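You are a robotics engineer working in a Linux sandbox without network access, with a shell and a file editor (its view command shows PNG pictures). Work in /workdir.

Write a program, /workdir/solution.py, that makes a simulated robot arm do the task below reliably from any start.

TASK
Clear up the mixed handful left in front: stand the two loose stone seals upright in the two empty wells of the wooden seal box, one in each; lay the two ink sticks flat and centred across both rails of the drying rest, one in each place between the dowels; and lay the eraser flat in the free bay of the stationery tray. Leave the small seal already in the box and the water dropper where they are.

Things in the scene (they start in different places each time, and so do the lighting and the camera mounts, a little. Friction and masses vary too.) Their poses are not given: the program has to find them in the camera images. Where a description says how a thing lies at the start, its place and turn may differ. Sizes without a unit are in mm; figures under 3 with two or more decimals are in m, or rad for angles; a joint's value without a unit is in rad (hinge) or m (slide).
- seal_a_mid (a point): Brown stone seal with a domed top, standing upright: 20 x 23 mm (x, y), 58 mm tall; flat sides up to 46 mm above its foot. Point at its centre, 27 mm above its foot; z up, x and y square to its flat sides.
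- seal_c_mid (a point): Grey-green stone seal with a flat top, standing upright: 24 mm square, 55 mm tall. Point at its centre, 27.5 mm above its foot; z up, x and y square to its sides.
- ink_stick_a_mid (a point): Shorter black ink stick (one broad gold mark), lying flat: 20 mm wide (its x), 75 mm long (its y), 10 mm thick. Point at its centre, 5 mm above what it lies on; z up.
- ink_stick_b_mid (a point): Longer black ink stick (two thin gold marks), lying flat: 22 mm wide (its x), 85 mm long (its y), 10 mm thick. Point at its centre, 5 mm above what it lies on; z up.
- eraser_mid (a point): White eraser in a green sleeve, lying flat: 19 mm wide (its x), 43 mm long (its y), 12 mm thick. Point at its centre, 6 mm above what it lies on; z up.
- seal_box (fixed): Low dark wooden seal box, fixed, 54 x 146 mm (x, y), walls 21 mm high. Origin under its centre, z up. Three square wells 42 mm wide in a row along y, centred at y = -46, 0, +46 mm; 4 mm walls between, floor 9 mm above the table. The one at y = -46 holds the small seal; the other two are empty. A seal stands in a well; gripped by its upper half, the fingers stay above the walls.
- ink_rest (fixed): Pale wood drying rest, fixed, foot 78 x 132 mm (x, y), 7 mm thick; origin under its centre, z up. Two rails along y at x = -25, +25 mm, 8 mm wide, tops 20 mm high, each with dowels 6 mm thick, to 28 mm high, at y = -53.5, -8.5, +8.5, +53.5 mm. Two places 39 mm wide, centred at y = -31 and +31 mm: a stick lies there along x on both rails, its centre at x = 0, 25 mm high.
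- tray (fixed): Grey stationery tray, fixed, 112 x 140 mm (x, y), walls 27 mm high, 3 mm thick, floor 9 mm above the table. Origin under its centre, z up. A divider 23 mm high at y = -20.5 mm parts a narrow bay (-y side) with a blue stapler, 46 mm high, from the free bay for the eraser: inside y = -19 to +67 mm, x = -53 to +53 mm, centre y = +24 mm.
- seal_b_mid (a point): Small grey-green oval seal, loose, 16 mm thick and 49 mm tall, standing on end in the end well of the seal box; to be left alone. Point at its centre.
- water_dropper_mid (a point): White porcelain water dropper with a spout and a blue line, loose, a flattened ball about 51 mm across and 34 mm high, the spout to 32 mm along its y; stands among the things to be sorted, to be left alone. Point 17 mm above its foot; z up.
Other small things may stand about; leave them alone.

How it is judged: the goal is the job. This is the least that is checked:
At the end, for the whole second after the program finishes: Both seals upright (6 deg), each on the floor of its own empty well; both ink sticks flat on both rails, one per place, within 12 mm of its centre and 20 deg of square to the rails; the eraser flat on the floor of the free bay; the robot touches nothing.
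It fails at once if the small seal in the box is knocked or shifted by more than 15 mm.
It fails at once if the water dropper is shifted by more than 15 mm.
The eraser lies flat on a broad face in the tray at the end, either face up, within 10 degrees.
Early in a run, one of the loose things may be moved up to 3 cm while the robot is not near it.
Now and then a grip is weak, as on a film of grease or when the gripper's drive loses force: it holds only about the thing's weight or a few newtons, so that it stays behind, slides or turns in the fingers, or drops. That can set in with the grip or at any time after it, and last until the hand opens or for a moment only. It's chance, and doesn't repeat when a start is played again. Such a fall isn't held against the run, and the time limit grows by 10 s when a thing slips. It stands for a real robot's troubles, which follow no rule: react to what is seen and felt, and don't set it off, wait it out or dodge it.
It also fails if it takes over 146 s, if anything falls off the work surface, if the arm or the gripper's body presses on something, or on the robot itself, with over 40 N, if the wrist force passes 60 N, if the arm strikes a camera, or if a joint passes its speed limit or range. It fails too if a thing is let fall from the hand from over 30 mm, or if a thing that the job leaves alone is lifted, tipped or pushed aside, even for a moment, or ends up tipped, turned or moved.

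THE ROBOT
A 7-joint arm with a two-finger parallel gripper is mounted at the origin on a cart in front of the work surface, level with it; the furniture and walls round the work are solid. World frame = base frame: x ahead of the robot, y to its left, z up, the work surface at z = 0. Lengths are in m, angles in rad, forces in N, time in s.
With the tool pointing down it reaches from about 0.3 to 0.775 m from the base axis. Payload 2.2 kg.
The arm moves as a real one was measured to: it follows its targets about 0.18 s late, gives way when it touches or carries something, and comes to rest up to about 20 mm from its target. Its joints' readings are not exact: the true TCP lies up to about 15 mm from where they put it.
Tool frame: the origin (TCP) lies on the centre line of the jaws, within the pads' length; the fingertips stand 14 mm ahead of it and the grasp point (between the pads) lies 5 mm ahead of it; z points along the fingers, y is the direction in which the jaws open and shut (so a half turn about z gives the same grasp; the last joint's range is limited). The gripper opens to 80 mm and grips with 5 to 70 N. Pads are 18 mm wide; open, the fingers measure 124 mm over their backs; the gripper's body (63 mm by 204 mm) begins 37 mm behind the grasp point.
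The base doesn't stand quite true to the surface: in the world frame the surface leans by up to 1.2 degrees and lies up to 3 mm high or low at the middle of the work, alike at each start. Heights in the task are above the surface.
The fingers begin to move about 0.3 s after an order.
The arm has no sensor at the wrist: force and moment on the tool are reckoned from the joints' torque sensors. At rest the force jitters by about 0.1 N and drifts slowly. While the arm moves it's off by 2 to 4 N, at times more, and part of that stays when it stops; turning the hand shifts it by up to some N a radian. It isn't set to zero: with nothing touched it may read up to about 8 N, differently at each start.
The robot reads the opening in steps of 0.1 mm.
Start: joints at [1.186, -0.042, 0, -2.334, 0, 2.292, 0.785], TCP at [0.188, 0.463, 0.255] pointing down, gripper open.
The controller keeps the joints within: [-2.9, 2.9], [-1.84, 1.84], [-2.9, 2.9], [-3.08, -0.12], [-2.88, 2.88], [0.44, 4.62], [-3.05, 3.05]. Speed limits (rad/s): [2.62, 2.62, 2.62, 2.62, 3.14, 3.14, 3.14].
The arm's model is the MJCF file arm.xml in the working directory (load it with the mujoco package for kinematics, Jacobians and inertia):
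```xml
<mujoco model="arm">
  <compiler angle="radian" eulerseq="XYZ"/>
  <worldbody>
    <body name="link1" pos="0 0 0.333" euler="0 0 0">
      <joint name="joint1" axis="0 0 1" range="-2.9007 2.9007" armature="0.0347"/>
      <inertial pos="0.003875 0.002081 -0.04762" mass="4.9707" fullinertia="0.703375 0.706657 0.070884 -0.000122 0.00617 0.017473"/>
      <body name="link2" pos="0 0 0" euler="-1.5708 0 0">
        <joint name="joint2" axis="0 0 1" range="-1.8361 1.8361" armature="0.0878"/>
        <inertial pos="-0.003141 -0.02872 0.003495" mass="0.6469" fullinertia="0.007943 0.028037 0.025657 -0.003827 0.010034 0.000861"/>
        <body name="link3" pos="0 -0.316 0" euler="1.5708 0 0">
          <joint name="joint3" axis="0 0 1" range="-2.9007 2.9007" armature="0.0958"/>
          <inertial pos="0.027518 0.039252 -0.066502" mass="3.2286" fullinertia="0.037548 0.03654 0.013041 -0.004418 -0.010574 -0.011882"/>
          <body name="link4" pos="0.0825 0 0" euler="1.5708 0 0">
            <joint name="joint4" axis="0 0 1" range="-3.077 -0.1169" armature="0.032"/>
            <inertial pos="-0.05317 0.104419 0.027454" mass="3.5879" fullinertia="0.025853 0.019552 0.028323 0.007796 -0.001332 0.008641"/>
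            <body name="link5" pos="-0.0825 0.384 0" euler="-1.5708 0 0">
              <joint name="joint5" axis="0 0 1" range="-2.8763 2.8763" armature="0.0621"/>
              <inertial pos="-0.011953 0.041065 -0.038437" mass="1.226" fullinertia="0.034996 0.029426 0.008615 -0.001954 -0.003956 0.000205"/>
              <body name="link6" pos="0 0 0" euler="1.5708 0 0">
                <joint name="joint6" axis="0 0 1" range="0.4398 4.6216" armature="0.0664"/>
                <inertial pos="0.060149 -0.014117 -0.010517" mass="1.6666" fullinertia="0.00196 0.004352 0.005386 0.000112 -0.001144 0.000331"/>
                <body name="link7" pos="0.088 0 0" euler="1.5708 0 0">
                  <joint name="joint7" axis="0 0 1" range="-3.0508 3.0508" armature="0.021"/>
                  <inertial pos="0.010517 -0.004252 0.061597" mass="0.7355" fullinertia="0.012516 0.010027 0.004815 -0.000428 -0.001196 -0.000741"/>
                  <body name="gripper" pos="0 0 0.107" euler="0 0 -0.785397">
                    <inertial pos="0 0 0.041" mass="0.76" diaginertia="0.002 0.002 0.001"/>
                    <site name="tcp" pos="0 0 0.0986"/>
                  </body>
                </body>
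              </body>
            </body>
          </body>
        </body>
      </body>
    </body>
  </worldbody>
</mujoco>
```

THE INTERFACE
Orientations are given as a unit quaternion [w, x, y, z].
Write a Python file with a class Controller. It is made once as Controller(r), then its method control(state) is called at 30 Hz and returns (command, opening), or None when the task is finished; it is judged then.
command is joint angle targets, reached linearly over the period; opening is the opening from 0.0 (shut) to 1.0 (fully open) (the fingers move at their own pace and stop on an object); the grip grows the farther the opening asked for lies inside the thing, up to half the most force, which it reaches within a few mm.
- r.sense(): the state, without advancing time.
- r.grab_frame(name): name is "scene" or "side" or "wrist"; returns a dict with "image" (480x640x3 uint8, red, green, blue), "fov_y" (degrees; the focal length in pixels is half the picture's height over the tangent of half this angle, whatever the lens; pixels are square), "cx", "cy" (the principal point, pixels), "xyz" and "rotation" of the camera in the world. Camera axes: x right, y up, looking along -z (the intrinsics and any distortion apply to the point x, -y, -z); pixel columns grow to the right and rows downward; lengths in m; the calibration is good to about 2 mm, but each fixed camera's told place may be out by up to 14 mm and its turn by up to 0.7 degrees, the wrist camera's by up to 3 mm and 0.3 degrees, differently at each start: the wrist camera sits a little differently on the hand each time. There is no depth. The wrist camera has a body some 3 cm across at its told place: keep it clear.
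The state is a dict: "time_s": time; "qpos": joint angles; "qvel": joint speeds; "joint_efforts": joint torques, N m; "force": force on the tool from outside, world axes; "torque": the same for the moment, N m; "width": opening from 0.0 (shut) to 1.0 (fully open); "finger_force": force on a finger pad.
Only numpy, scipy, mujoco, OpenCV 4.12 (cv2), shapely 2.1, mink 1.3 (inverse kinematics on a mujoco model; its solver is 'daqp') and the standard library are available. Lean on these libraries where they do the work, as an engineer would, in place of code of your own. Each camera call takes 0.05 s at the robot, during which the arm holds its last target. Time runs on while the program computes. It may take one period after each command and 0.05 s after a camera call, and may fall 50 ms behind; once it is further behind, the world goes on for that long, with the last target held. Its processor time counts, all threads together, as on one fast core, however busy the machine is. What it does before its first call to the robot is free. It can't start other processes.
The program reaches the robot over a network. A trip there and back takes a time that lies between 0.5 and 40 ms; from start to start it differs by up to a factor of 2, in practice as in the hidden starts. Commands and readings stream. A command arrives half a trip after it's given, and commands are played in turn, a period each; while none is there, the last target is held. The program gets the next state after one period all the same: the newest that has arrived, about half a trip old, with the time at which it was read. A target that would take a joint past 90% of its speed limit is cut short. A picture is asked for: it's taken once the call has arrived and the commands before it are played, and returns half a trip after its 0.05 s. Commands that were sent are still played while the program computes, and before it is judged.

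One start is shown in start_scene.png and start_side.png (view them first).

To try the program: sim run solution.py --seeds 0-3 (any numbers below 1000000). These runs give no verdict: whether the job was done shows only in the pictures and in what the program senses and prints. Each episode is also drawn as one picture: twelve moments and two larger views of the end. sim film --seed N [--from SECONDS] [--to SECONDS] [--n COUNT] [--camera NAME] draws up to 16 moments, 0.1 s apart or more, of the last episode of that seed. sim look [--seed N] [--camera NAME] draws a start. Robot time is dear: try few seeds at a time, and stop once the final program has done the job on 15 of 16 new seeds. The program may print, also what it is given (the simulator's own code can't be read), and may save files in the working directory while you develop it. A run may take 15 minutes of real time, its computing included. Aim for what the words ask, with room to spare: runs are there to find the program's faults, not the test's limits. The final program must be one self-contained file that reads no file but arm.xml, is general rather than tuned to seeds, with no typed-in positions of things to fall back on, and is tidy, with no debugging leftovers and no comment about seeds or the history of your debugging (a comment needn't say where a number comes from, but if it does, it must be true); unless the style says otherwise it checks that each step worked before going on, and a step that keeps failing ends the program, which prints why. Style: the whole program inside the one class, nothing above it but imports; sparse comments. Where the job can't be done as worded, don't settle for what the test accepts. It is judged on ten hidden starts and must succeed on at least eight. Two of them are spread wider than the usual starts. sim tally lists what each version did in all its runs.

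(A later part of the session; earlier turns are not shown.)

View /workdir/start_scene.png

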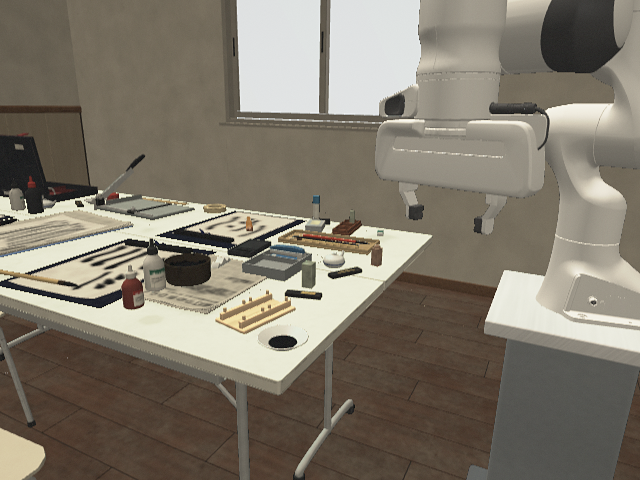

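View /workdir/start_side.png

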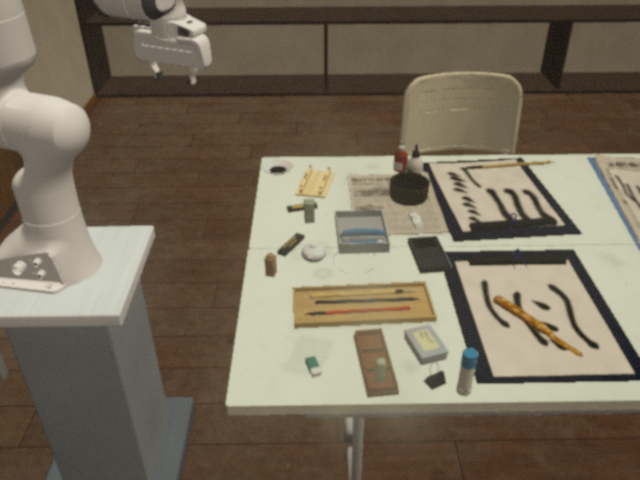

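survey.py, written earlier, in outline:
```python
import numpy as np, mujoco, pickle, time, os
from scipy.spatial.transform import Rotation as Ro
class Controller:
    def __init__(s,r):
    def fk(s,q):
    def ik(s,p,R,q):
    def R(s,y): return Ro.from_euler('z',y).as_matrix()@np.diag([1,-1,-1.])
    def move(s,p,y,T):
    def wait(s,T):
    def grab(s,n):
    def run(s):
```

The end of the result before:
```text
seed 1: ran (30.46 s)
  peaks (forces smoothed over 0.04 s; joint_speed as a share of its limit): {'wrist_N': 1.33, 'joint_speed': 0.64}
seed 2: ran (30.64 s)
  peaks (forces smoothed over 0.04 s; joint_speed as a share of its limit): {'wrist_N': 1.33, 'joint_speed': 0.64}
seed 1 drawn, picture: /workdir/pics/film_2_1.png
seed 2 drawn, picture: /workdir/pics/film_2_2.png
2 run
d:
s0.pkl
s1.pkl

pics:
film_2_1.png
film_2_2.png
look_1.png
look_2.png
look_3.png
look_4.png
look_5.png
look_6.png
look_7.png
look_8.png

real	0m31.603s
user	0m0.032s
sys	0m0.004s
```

```bash
cd /workdir; cat > an.py <<'E'
import pickle,numpy as np,cv2,mujoco
from survey import Controller
np.set_printoptions(precision=4,suppress=True,linewidth=160)
c=Controller(None)
for k in (0,1):
    log,fr=pickle.load(open(f'd/s{k}.pkl','rb'))
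    for f in fr:
        p,R=c.fk(f['st']['qpos']); pc,Rc=c.fk(f['cmd'])
        if f['name']!='wrist': print({a:b for a,b in f.items() if a not in('image','st')}); continue
        Rr=np.array(f['rotation'])
        print(f['fov_y'],f['cx'],f['cy'],R.T@(f['xyz']-p),'err',(p-pc)*1e3,'dq',f['st']['qpos']-f['cmd'],np.array(f['st']['force']))
    print(f.keys(),fr[-3]['rotation'],R, fr[-3]['st'])
    W=[f['image'][...,::-1] for f in fr if f['name']=='wrist']
    cv2.imwrite(f'm{k}.png',np.vstack([np.hstack(W[i:i+3]) for i in (0,3,6,9)]))
E
python an.py
```

View /workdir/m0.png

View /workdir/pics/film_2_1.png

```text
{'fov_y': 54.80057328450544, 'cx': 322.5158331634457, 'cy': 245.91630900831078, 'xyz': array([0.1168, 1.002 , 0.3903]), 'rotation': array([-0.1744, -0.1316,  0.5699,  0.7922]), 'name': 'scene', 'cmd': array([ 1.1859, -0.0372,  0.0001, -2.3346,  0.    ,  2.2925,  0.7854])}
{'fov_y': 41.67090598952703, 'cx': 323.41202456934536, 'cy': 240.6470771103025, 'xyz': array([ 0.5411, -1.0795,  0.7872]), 'rotation': array([ 0.887 ,  0.4617,  0.0041, -0.0096]), 'name': 'side', 'cmd': array([ 1.1859, -0.0372,  0.0001, -2.3346,  0.    ,  2.2925,  0.7854])}
64.49968561630786 322.3647888885684 241.12534153103502 [ 0.0673 -0.013  -0.0781] err [-0.0345 -0.0784 -0.5519] dq [ 0.      0.0011  0.      0.     -0.      0.     -0.    ] [-0.192  -2.1759 -0.724 ]
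64.49968561630786 322.3647888885684 241.12534153103502 [ 0.0673 -0.013  -0.0777] err [-4.4807 -1.7854 -5.8462] dq [ 0.01   -0.0105 -0.0081 -0.0316  0.      0.0322 -0.019 ] [-6.3216 -1.2152 -1.4772]
64.49968561630786 322.3647888885684 241.12534153103502 [ 0.0673 -0.013  -0.0777] err [ 5.344   2.1546 -6.9694] dq [ 0.013   0.0319 -0.0086  0.0127 -0.      0.0111  0.0236] [-5.4954 -2.1399  0.1479]
64.49968561630786 322.3647888885684 241.12534153103502 [ 0.0673 -0.013  -0.0777] err [-3.3982  4.5702 -5.656 ] dq [ 0.0123 -0.0105 -0.0086 -0.0299 -0.      0.026   0.0228] [-5.9768 -1.9172 -0.2682]
64.49968561630786 322.3647888885684 241.12534153103502 [ 0.0673 -0.013  -0.0777] err [-1.6552  3.0517 -4.6136] dq [ 0.0123  0.0075 -0.0086 -0.001   0.0001 -0.0053  0.0228] [-6.2975 -2.4441 -0.4845]
64.49968561630786 322.3647888885684 241.12534153103502 [ 0.0673 -0.013  -0.0777] err [-1.6439  3.058  -4.6067] dq [ 0.0123  0.0075 -0.0085 -0.001   0.     -0.0053  0.023 ] [-0.2113 -1.8954  0.5153]
64.49968561630786 322.3647888885684 241.12534153103502 [ 0.0673 -0.013  -0.0777] err [-1.6525  3.0557 -4.6169] dq [ 0.0123  0.0075 -0.0085 -0.001   0.0001 -0.0053 -0.0176] [-8.9993  2.9434 -0.9708]
64.49968561630786 322.3647888885684 241.12534153103502 [ 0.0673 -0.013  -0.0777] err [ 2.6057  1.4428 -7.5509] dq [ 0.0026  0.033   0.0008  0.0214  0.     -0.0088  0.0229] [-4.9451 -3.3494 -0.9564]
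64.49968561630786 322.3647888885684 241.12534153103502 [ 0.0673 -0.013  -0.0777] err [-4.8153 -2.2746 -3.614 ] dq [ 0.0003 -0.0057  0.0007 -0.0256  0.      0.0305 -0.0194] [-5.6102 -2.0115 -0.0074]
64.49968561630786 322.3647888885684 241.12534153103502 [ 0.0673 -0.013  -0.0777] err [-5.9051  0.8827 -4.7073] dq [ 0.0091 -0.0073 -0.0036 -0.0295  0.0001  0.0322  0.0241] [-5.2925 -1.9189 -1.0939]
64.49968561630786 322.3647888885684 241.12534153103502 [ 0.0673 -0.013  -0.0777] err [ 3.5435  0.842  -8.2208] dq [ 0.0104  0.0303 -0.0084  0.0244  0.0001 -0.0111  0.0222] [-5.2254 -1.9996 -1.248 ]
64.49968561630786 322.3647888885684 241.12534153103502 [ 0.0673 -0.013  -0.0777] err [ 3.5561  0.8367 -8.1997] dq [ 0.0104  0.0302 -0.0084  0.0244  0.     -0.0111  0.0222] [-5.1279 -1.9819 -1.2316]
{'fov_y': 41.67090598952703, 'cx': 323.41202456934536, 'cy': 240.6470771103025, 'xyz': array([ 0.5411, -1.0795,  0.7872]), 'rotation': array([ 0.887 ,  0.4617,  0.0041, -0.0096]), 'name': 'side', 'cmd': array([-0.0001,  0.2586,  0.0001, -2.2197, -0.0001,  2.4783,  0.7854])}
{'fov_y': 54.80057328450544, 'cx': 322.5158331634457, 'cy': 245.91630900831078, 'xyz': array([0.1168, 1.002 , 0.3903]), 'rotation': array([-0.1744, -0.1316,  0.5699,  0.7922]), 'name': 'scene', 'cmd': array([-0.0001,  0.2586,  0.0001, -2.2197, -0.0001,  2.4783,  0.7854])}
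dict_keys(['image', 'fov_y', 'cx', 'cy', 'xyz', 'rotation', 'name', 'st', 'cmd']) [-0.6903  0.1176 -0.1187  0.7039] [[ 0.9997 -0.0199 -0.0169]
 [-0.02   -0.9998 -0.0024]
 [-0.0169  0.0027 -0.9999]] {'time_s': 29.0083, 'qpos': array([ 0.0103,  0.2888, -0.0083, -2.1953, -0.    ,  2.4672,  0.8076]), 'qvel': array([ 0.    , -0.0007, -0.0001,  0.0002,  0.001 ,  0.0008, -0.0003]), 'joint_efforts': array([  0.5299, -39.2962,   1.7366,  21.4655,  -0.0254,   3.7494,  -0.784 ]), 'force': array([-5.1279, -1.9819, -1.2316]), 'torque': array([-0.0528,  0.2031, -0.2861]), 'finger_force': 0.0, 'width': 0.005142857142857143}
{'fov_y': 54.80057328450544, 'cx': 322.5158331634457, 'cy': 245.91630900831078, 'xyz': array([0.0899, 0.9874, 0.3959]), 'rotation': array([-0.1726, -0.1247,  0.5685,  0.7947]), 'name': 'scene', 'cmd': array([ 1.1859, -0.0372,  0.0001, -2.3346, -0.    ,  2.2925,  0.7854])}
{'fov_y': 41.67090598952703, 'cx': 323.41202456934536, 'cy': 240.6470771103025, 'xyz': array([ 0.5483, -1.0796,  0.7836]), 'rotation': array([ 0.8768,  0.4806,  0.0001, -0.0134]), 'name': 'side', 'cmd': array([ 1.1859, -0.0372,  0.0001, -2.3346, -0.    ,  2.2925,  0.7854])}
64.49968561630786 322.3647888885684 241.12534153103502 [ 0.0673 -0.013  -0.0782] err [-0.0352 -0.1194 -0.7096] dq [-0.      0.0014 -0.     -0.      0.     -0.      0.    ] [-0.0343 -0.3212 -2.5052]
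64.49968561630786 322.3647888885684 241.12534153103502 [ 0.0673 -0.013  -0.0777] err [-4.4778 -1.789  -5.8404] dq [ 0.01   -0.0105 -0.0081 -0.0316  0.      0.0322 -0.019 ] [-2.1854 -1.6959 -2.3381]
64.49968561630786 322.3647888885684 241.12534153103502 [ 0.0673 -0.013  -0.0777] err [ 5.3404  2.1556 -6.9816] dq [ 0.013   0.032  -0.0086  0.0127 -0.      0.0111  0.0236] [-1.303  -1.2097 -2.4339]
64.49968561630786 322.3647888885684 241.12534153103502 [ 0.0673 -0.013  -0.0777] err [-3.4009  4.568  -5.6616] dq [ 0.0123 -0.0105 -0.0085 -0.0299  0.      0.026   0.0228] [-2.3025 -1.7586 -3.1581]
64.49968561630786 322.3647888885684 241.12534153103502 [ 0.0673 -0.013  -0.0777] err [-1.6455  3.0606 -4.6091] dq [ 0.0123  0.0075 -0.0085 -0.001   0.0001 -0.0053  0.0228] [-2.1918 -1.9528 -3.1463]
64.49968561630786 322.3647888885684 241.12534153103502 [ 0.0673 -0.013  -0.0777] err [-1.6545  3.0469 -4.608 ] dq [ 0.0123  0.0075 -0.0086 -0.001   0.0001 -0.0053  0.0229] [ 0.0439 -1.5914 -2.3646]
64.49968561630786 322.3647888885684 241.12534153103502 [ 0.0673 -0.013  -0.0777] err [-1.6487  3.0641 -4.6151] dq [ 0.0123  0.0075 -0.0085 -0.001   0.0001 -0.0053 -0.0176] [-3.9331  0.4651 -1.5095]
64.49968561630786 322.3647888885684 241.12534153103502 [ 0.0673 -0.013  -0.0777] err [ 2.5927  1.4459 -7.5629] dq [ 0.0026  0.0331  0.0008  0.0213  0.     -0.0088  0.023 ] [-2.211  -0.7642 -2.7612]
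64.49968561630786 322.3647888885684 241.12534153103502 [ 0.0673 -0.013  -0.0777] err [-4.8218 -2.2747 -3.6208] dq [ 0.0003 -0.0057  0.0007 -0.0257  0.0001  0.0305 -0.0194] [-1.7628 -2.1463 -2.1863]
64.49968561630786 322.3647888885684 241.12534153103502 [ 0.0673 -0.013  -0.0777] err [-5.8999  0.8743 -4.7093] dq [ 0.0091 -0.0073 -0.0036 -0.0295  0.0001  0.0322  0.0241] [-1.541  -1.516  -1.0013]
64.49968561630786 322.3647888885684 241.12534153103502 [ 0.0673 -0.013  -0.0777] err [ 3.5554  0.8443 -8.2052] dq [ 0.0104  0.0303 -0.0084  0.0244  0.0001 -0.0111  0.0222] [-2.8184 -3.2824 -3.3076]
64.49968561630786 322.3647888885684 241.12534153103502 [ 0.0673 -0.013  -0.0777] err [ 3.5522  0.8446 -8.2106] dq [ 0.0104  0.0303 -0.0085  0.0244  0.0001 -0.0111  0.0222] [-2.6756 -3.0842 -3.1631]
{'fov_y': 41.67090598952703, 'cx': 323.41202456934536, 'cy': 240.6470771103025, 'xyz': array([ 0.5483, -1.0796,  0.7836]), 'rotation': array([ 0.8768,  0.4806,  0.0001, -0.0134]), 'name': 'side', 'cmd': array([-0.0001,  0.2586,  0.0001, -2.2197, -0.0001,  2.4783,  0.7854])}
{'fov_y': 54.80057328450544, 'cx': 322.5158331634457, 'cy': 245.91630900831078, 'xyz': array([0.0899, 0.9874, 0.3959]), 'rotation': array([-0.1726, -0.1247,  0.5685,  0.7947]), 'name': 'scene', 'cmd': array([-0.0001,  0.2586,  0.0001, -2.2197, -0.0001,  2.4783,  0.7854])}
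dict_keys(['image', 'fov_y', 'cx', 'cy', 'xyz', 'rotation', 'name', 'st', 'cmd']) [-0.6903  0.1176 -0.1187  0.7039] [[ 0.9997 -0.0199 -0.0169]
 [-0.02   -0.9998 -0.0024]
 [-0.0169  0.0027 -0.9999]] {'time_s': 29.1833, 'qpos': array([ 0.0103,  0.2889, -0.0084, -2.1953,  0.    ,  2.4673,  0.8076]), 'qvel': array([ 0.0002,  0.0002, -0.    ,  0.0006, -0.0006, -0.0002, -0.0001]), 'joint_efforts': array([  1.0206, -39.788 ,   2.1055,  20.9217,  -0.18  ,   3.2313,  -0.6761]), 'force': array([-2.6756, -3.0842, -3.1631]), 'torque': array([ 0.3421, -0.1783, -0.1902]), 'finger_force': 0.0, 'width': 0.005142857142857143}
```

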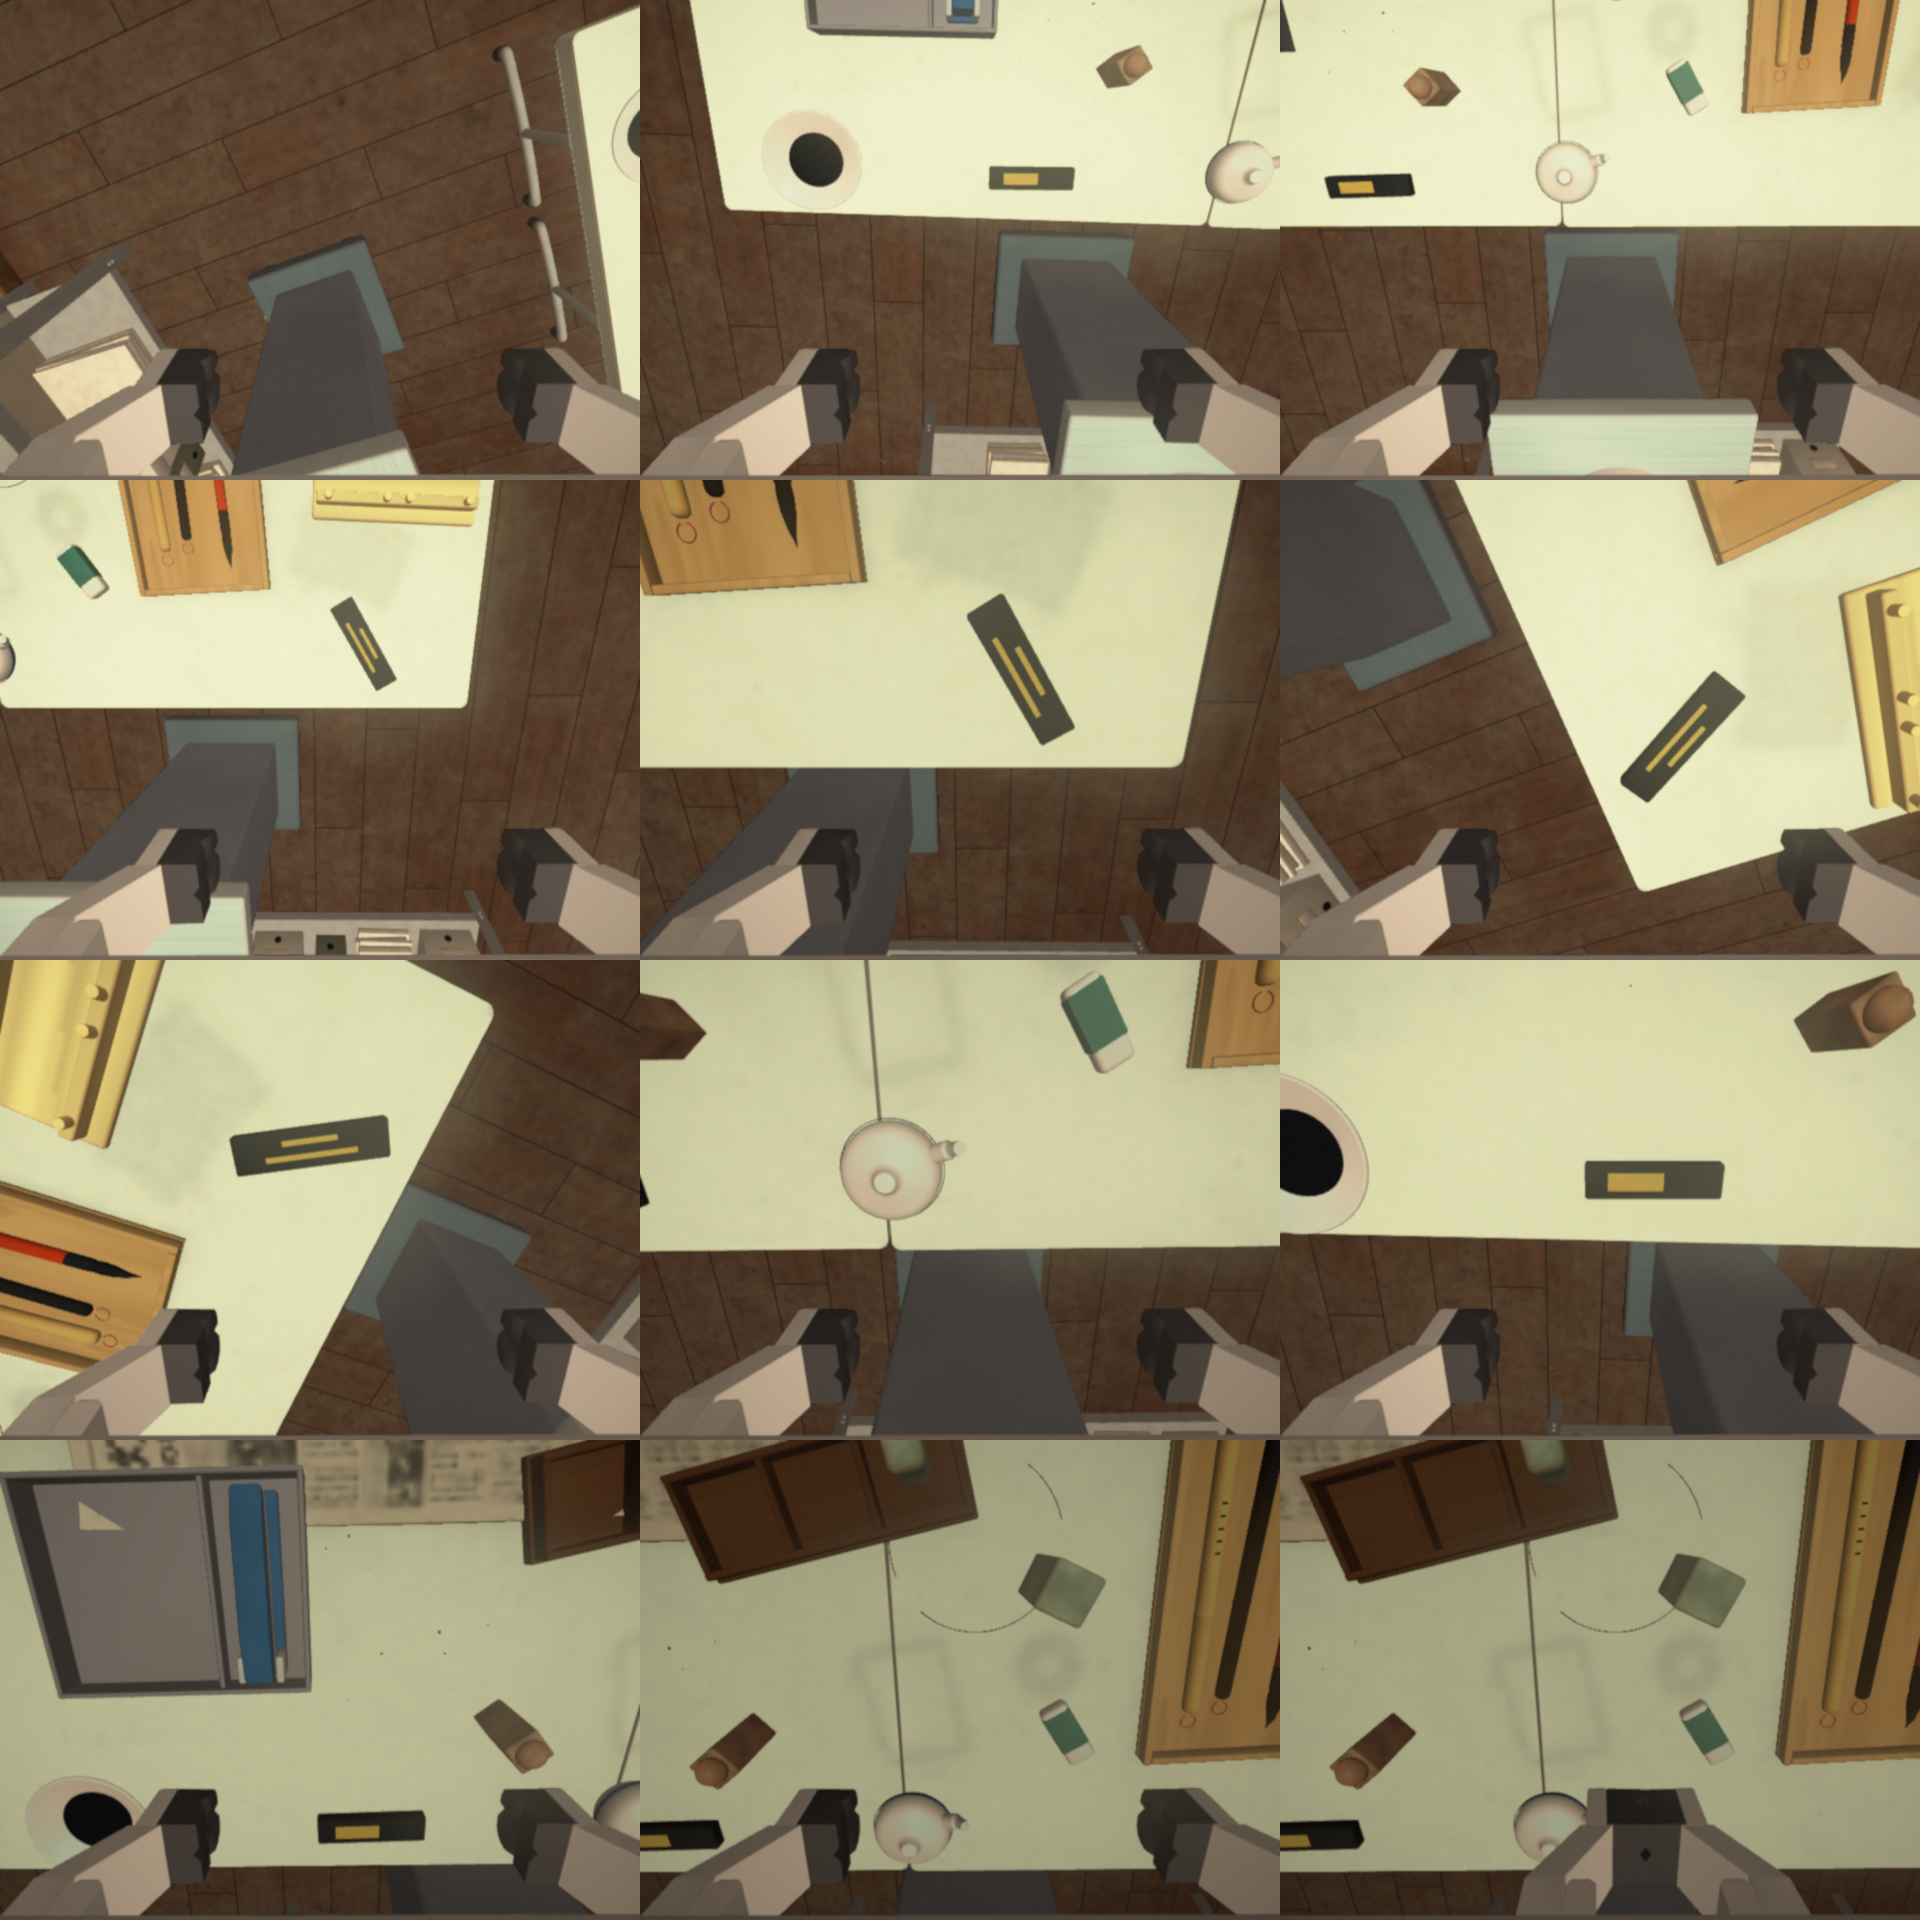

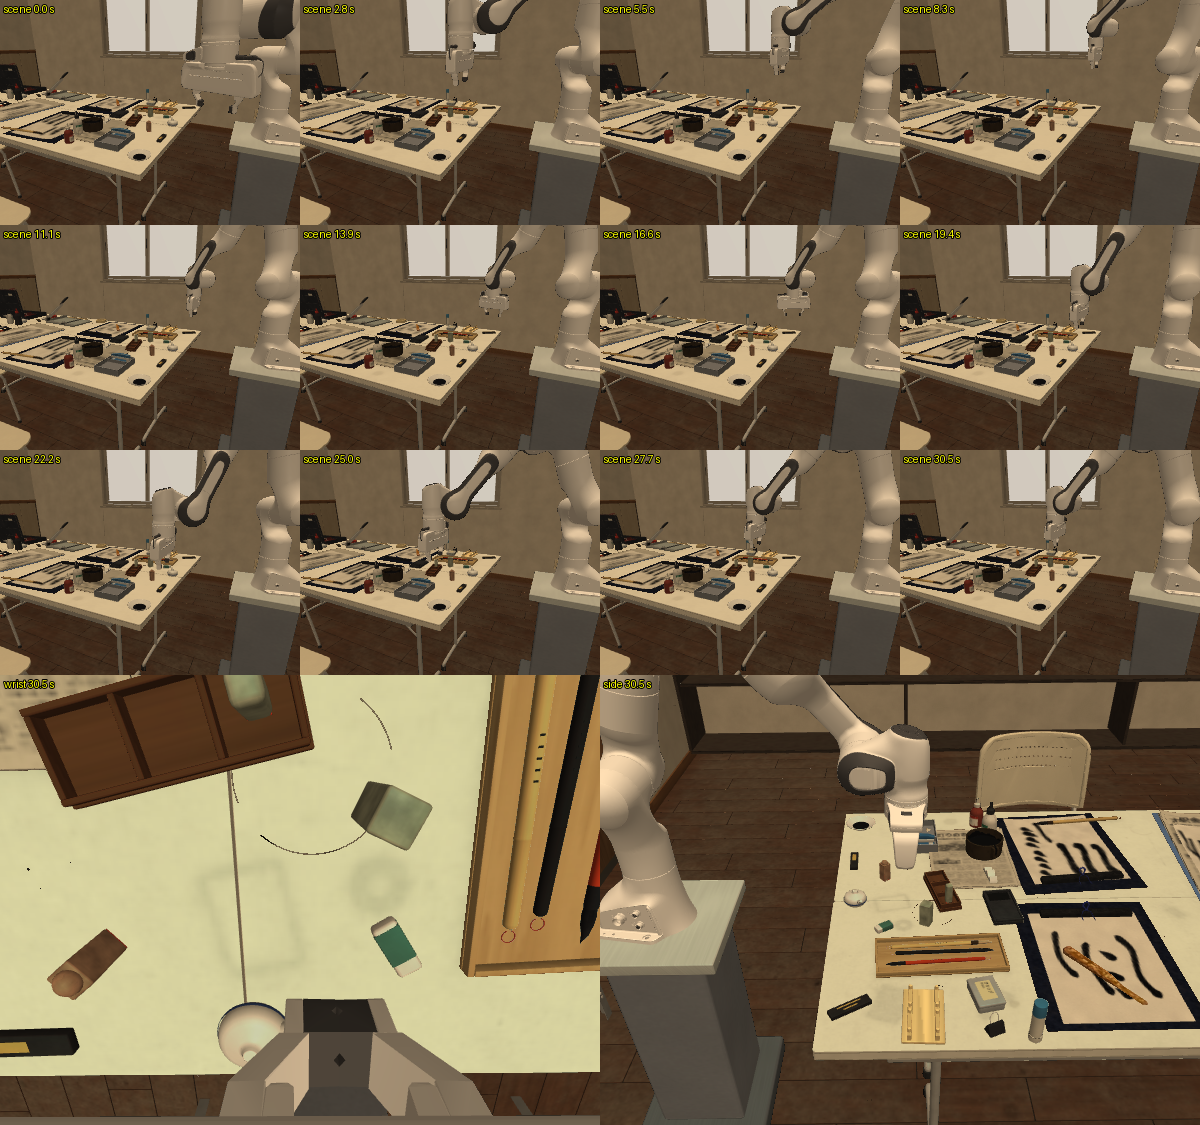

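```bash
cd /workdir; python -c "import matplotlib" ; cat > plot.py <<'E'
import numpy as np,cv2
def plot(rows,t,fn,W=1600,H=200):
    out=[]
    cols=[(200,0,0),(0,150,0),(0,0,220),(0,0,0),(200,0,200),(0,160,200),(150,150,0)]
    for name,Y in rows:
        Y=np.asarray(Y,float).reshape(len(t),-1); im=np.full((H,W,3),255,np.uint8)
        lo,hi=np.nanmin(Y),np.nanmax(Y); hi+=1e-9
        X=(t-t[0])/(t[-1]-t[0])*(W-1); f=lambda y:(H-5-(y-lo)/(hi-lo)*(H-10))
        st=1 if t[-1]-t[0]<40 else 5
        for s in range(int(t[0])+1,int(t[-1])+1):
            if s%st: continue
            x=int((s-t[0])/(t[-1]-t[0])*W); cv2.line(im,(x,0),(x,H),(230,230,230)); cv2.putText(im,str(s),(x,H-3),0,.35,(90,90,90))
        cv2.line(im,(0,int(f(0))),(W,int(f(0))),(180,180,180)) if lo<0<hi else 0
        for j in range(Y.shape[1]): cv2.polylines(im,[np.c_[X,f(Y[:,j])].astype(np.int32)],False,cols[j%7],1,cv2.LINE_AA)
        cv2.putText(im,f'{name} [{lo:.4f},{hi:.4f}]',(5,15),0,.5,(0,0,0)); im[-1]=0; out.append(im)
    cv2.imwrite(fn,np.vstack(out))
E
cat > id.py <<'E'
import pickle,numpy as np,mujoco
from plot import plot
from survey import Controller
np.set_printoptions(precision=3,suppress=True,linewidth=160)
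c=Controller(None)
log,fr=pickle.load(open('d/s0.pkl','rb'))
t=np.array([l[0]['time_s'] for l in log]); q=np.array([l[0]['qpos'] for l in log]); v=np.array([l[0]['qvel'] for l in log]); u=np.array([l[1] for l in log]); F=np.array([l[0]['force'] for l in log])
print(np.diff(t)[:20])
Kq=np.diag([40,30,50,25,35,25,10.]);Kx=np.diag([750,750,750,15,15,15.]);Dq=np.diag([4,6,5,5,3,2,1.]);Dx=np.diag([37,37,37,2,2,2.])
T=[]
for i in range(len(t)):
    c.fk(q[i]); J=np.zeros((6,7)); 
    mujoco.mj_jac(c.m,c.d,J[:3],J[3:],c.d.xpos[-1],c.m.nbody-1)
    T.append((J.T@Kx@J+Kq)@(u[max(i-1,0)]-q[i])-(J.T@Dx@J+Dq)@v[i])
T=np.array(T)
plot([(f'j{j+1}',np.c_[T[:,j],v[:,j]*2]) for j in range(7)]+[('F',F),('w',[l[0]['width'] for l in log])],t,'m.png')
E
python id.py
```

View /workdir/m.png

```text
[0.092 0.108 0.1   0.033 0.033 0.033 0.033 0.033 0.033 0.033 0.033 0.033 0.033 0.033 0.033 0.033 0.033 0.033 0.033 0.033]
Traceback (most recent call last):
  File "<string>", line 1, in <module>
    import matplotlib
ModuleNotFoundError: No module named 'matplotlib'
```

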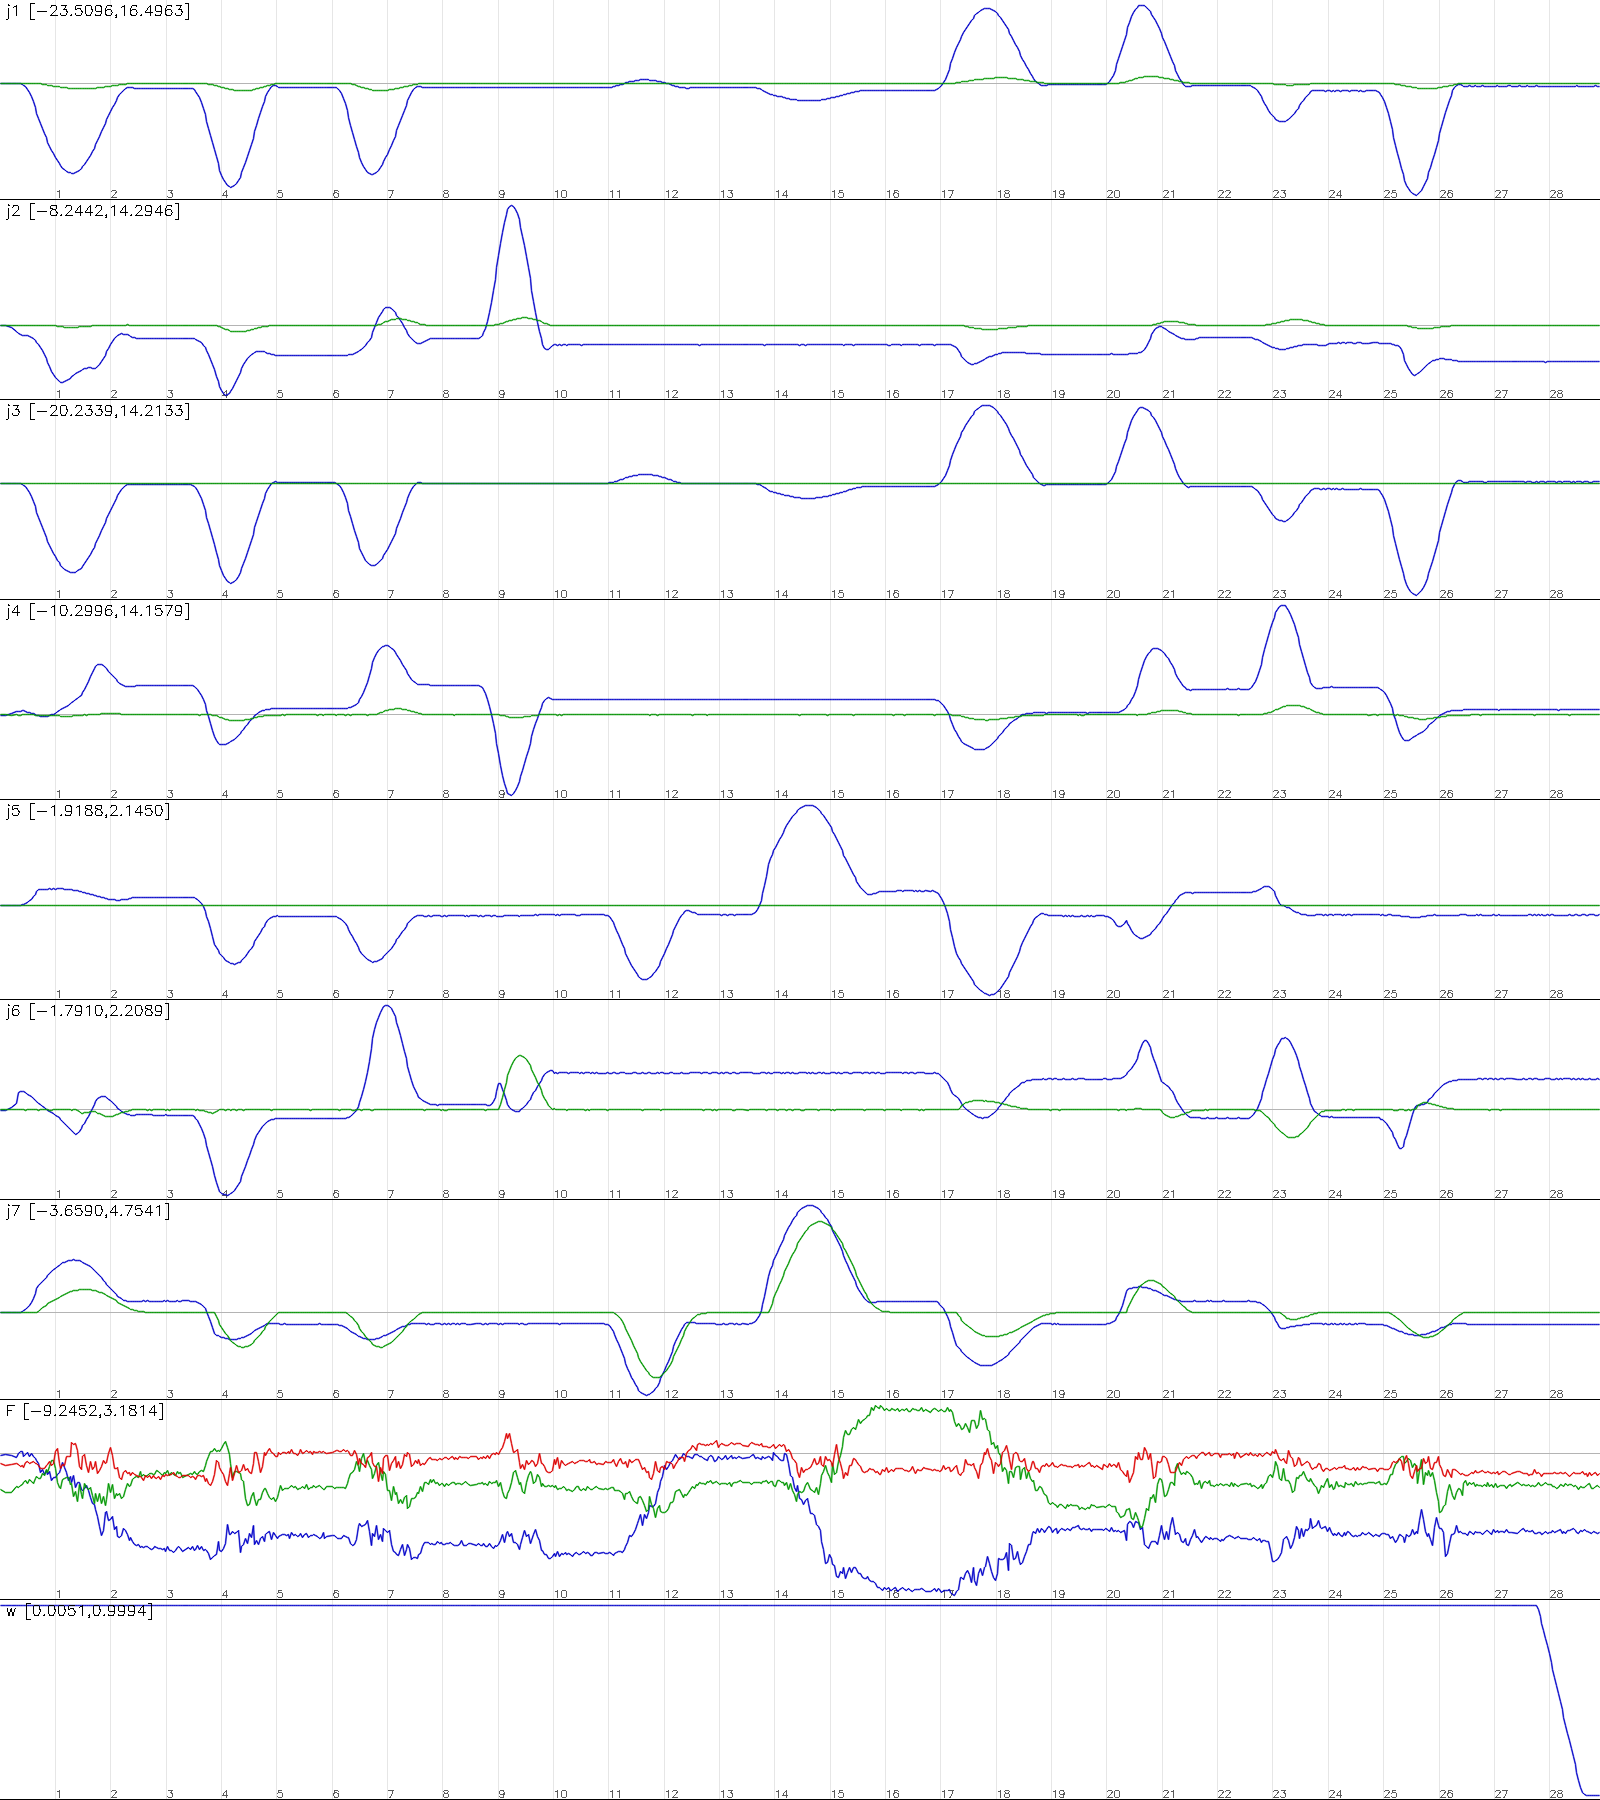

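```bash
cd /workdir; cat > survey2.py <<'E'
import numpy as np, pickle, os
exec(open('/workdir/survey.py').read().replace('class Controller','class B'))
class Controller(B):
    def run(s):
        s.q=np.array(s.st['qpos']); s.p,R=s.fk(s.q); s.y=np.arctan2(R[1,0],R[0,0]); s.o=1.
        s.grab('side'); yield
        for p,y,T in [((.56,.25,.27),0,1.8),((.58,0,.27),0,1.2),((.56,-.27,.27),0,1.2),((.52,-.3,.14),1.5,1.6),((.52,0.05,.14),1.5,1.6),((.52,.26,.14),1.5,1.3),((.44,.1,.14),-.7,2.)]:
            yield from s.move(p,y,T); yield from s.wait(.6); s.grab('wrist'); yield
        k=len(os.listdir('d'))
        if k==2:
            yield from s.move((.45,0,.3),0,1.5)
            rng=np.random.default_rng(0); q0=s.q.copy()
            for amp,T in [(.12,.6)]*8+[(.04,1.)]*8+[(.1,2.)]*4:
                a=s.q.copy(); b=q0+rng.uniform(-1,1,7)*amp*np.array([1,1,1,1,2,2,2]); n=int(T*30)
                for i in range(1,n+1):
                    u=i/n; u=u*u*(3-2*u); s.q=a+(b-a)*u; yield
                yield from s.wait(.3)
        pickle.dump((s.log,s.fr),open(f'd/s{k}.pkl','wb'))
E
python - <<'E'
a=open('/workdir/survey.py').read().replace('class Controller','class B')
b=open('/workdir/survey2.py').read().split('\n',2)[2]
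open('/workdir/survey2.py','w').write(a+b)
E
sim run survey2.py --seeds 3; sim run survey2.py --seeds 4-7; ls d
cat > mont.py <<'E'
import pickle,sys,numpy as np,cv2
W=[]
for k in sys.argv[1:]:
    log,fr=pickle.load(open(f'd/s{k}.pkl','rb'))
    W+=[f['image'][...,::-1] for f in fr if f['name']=='wrist'][:6]
cv2.imwrite(f'm.png',np.vstack([np.hstack(W[i:i+3]) for i in range(0,len(W),3)]))
E
python mont.py 2 3
```

View /workdir/m.png

```text
seed 3: ran (45.33 s)
  peaks (forces smoothed over 0.04 s; joint_speed as a share of its limit): {'wrist_N': 2.23, 'joint_speed': 0.57}
seed 3 drawn, picture: /workdir/pics/film_3_3.png
1 run
seed 4: ran (17.15 s)
  peaks (forces smoothed over 0.04 s; joint_speed as a share of its limit): {'wrist_N': 1.89, 'joint_speed': 0.57}
seed 5: ran (17.12 s)
  peaks (forces smoothed over 0.04 s; joint_speed as a share of its limit): {'wrist_N': 1.89, 'joint_speed': 0.57}
seed 6: ran (17.15 s)
  peaks (forces smoothed over 0.04 s; joint_speed as a share of its limit): {'wrist_N': 1.89, 'joint_speed': 0.57}
seed 7: ran (17.11 s)
  peaks (forces smoothed over 0.04 s; joint_speed as a share of its limit): {'wrist_N': 1.9, 'joint_speed': 0.57}
seed 4 drawn, picture: /workdir/pics/film_7_4.png
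seed 5 drawn, picture: /workdir/pics/film_7_5.png
seed 6 drawn, picture: /workdir/pics/film_7_6.png
seed 7 drawn, picture: /workdir/pics/film_7_7.png
4 run
s0.pkl
s1.pkl
s2.pkl
s3.pkl
s4.pkl
s5.pkl
s6.pkl
```

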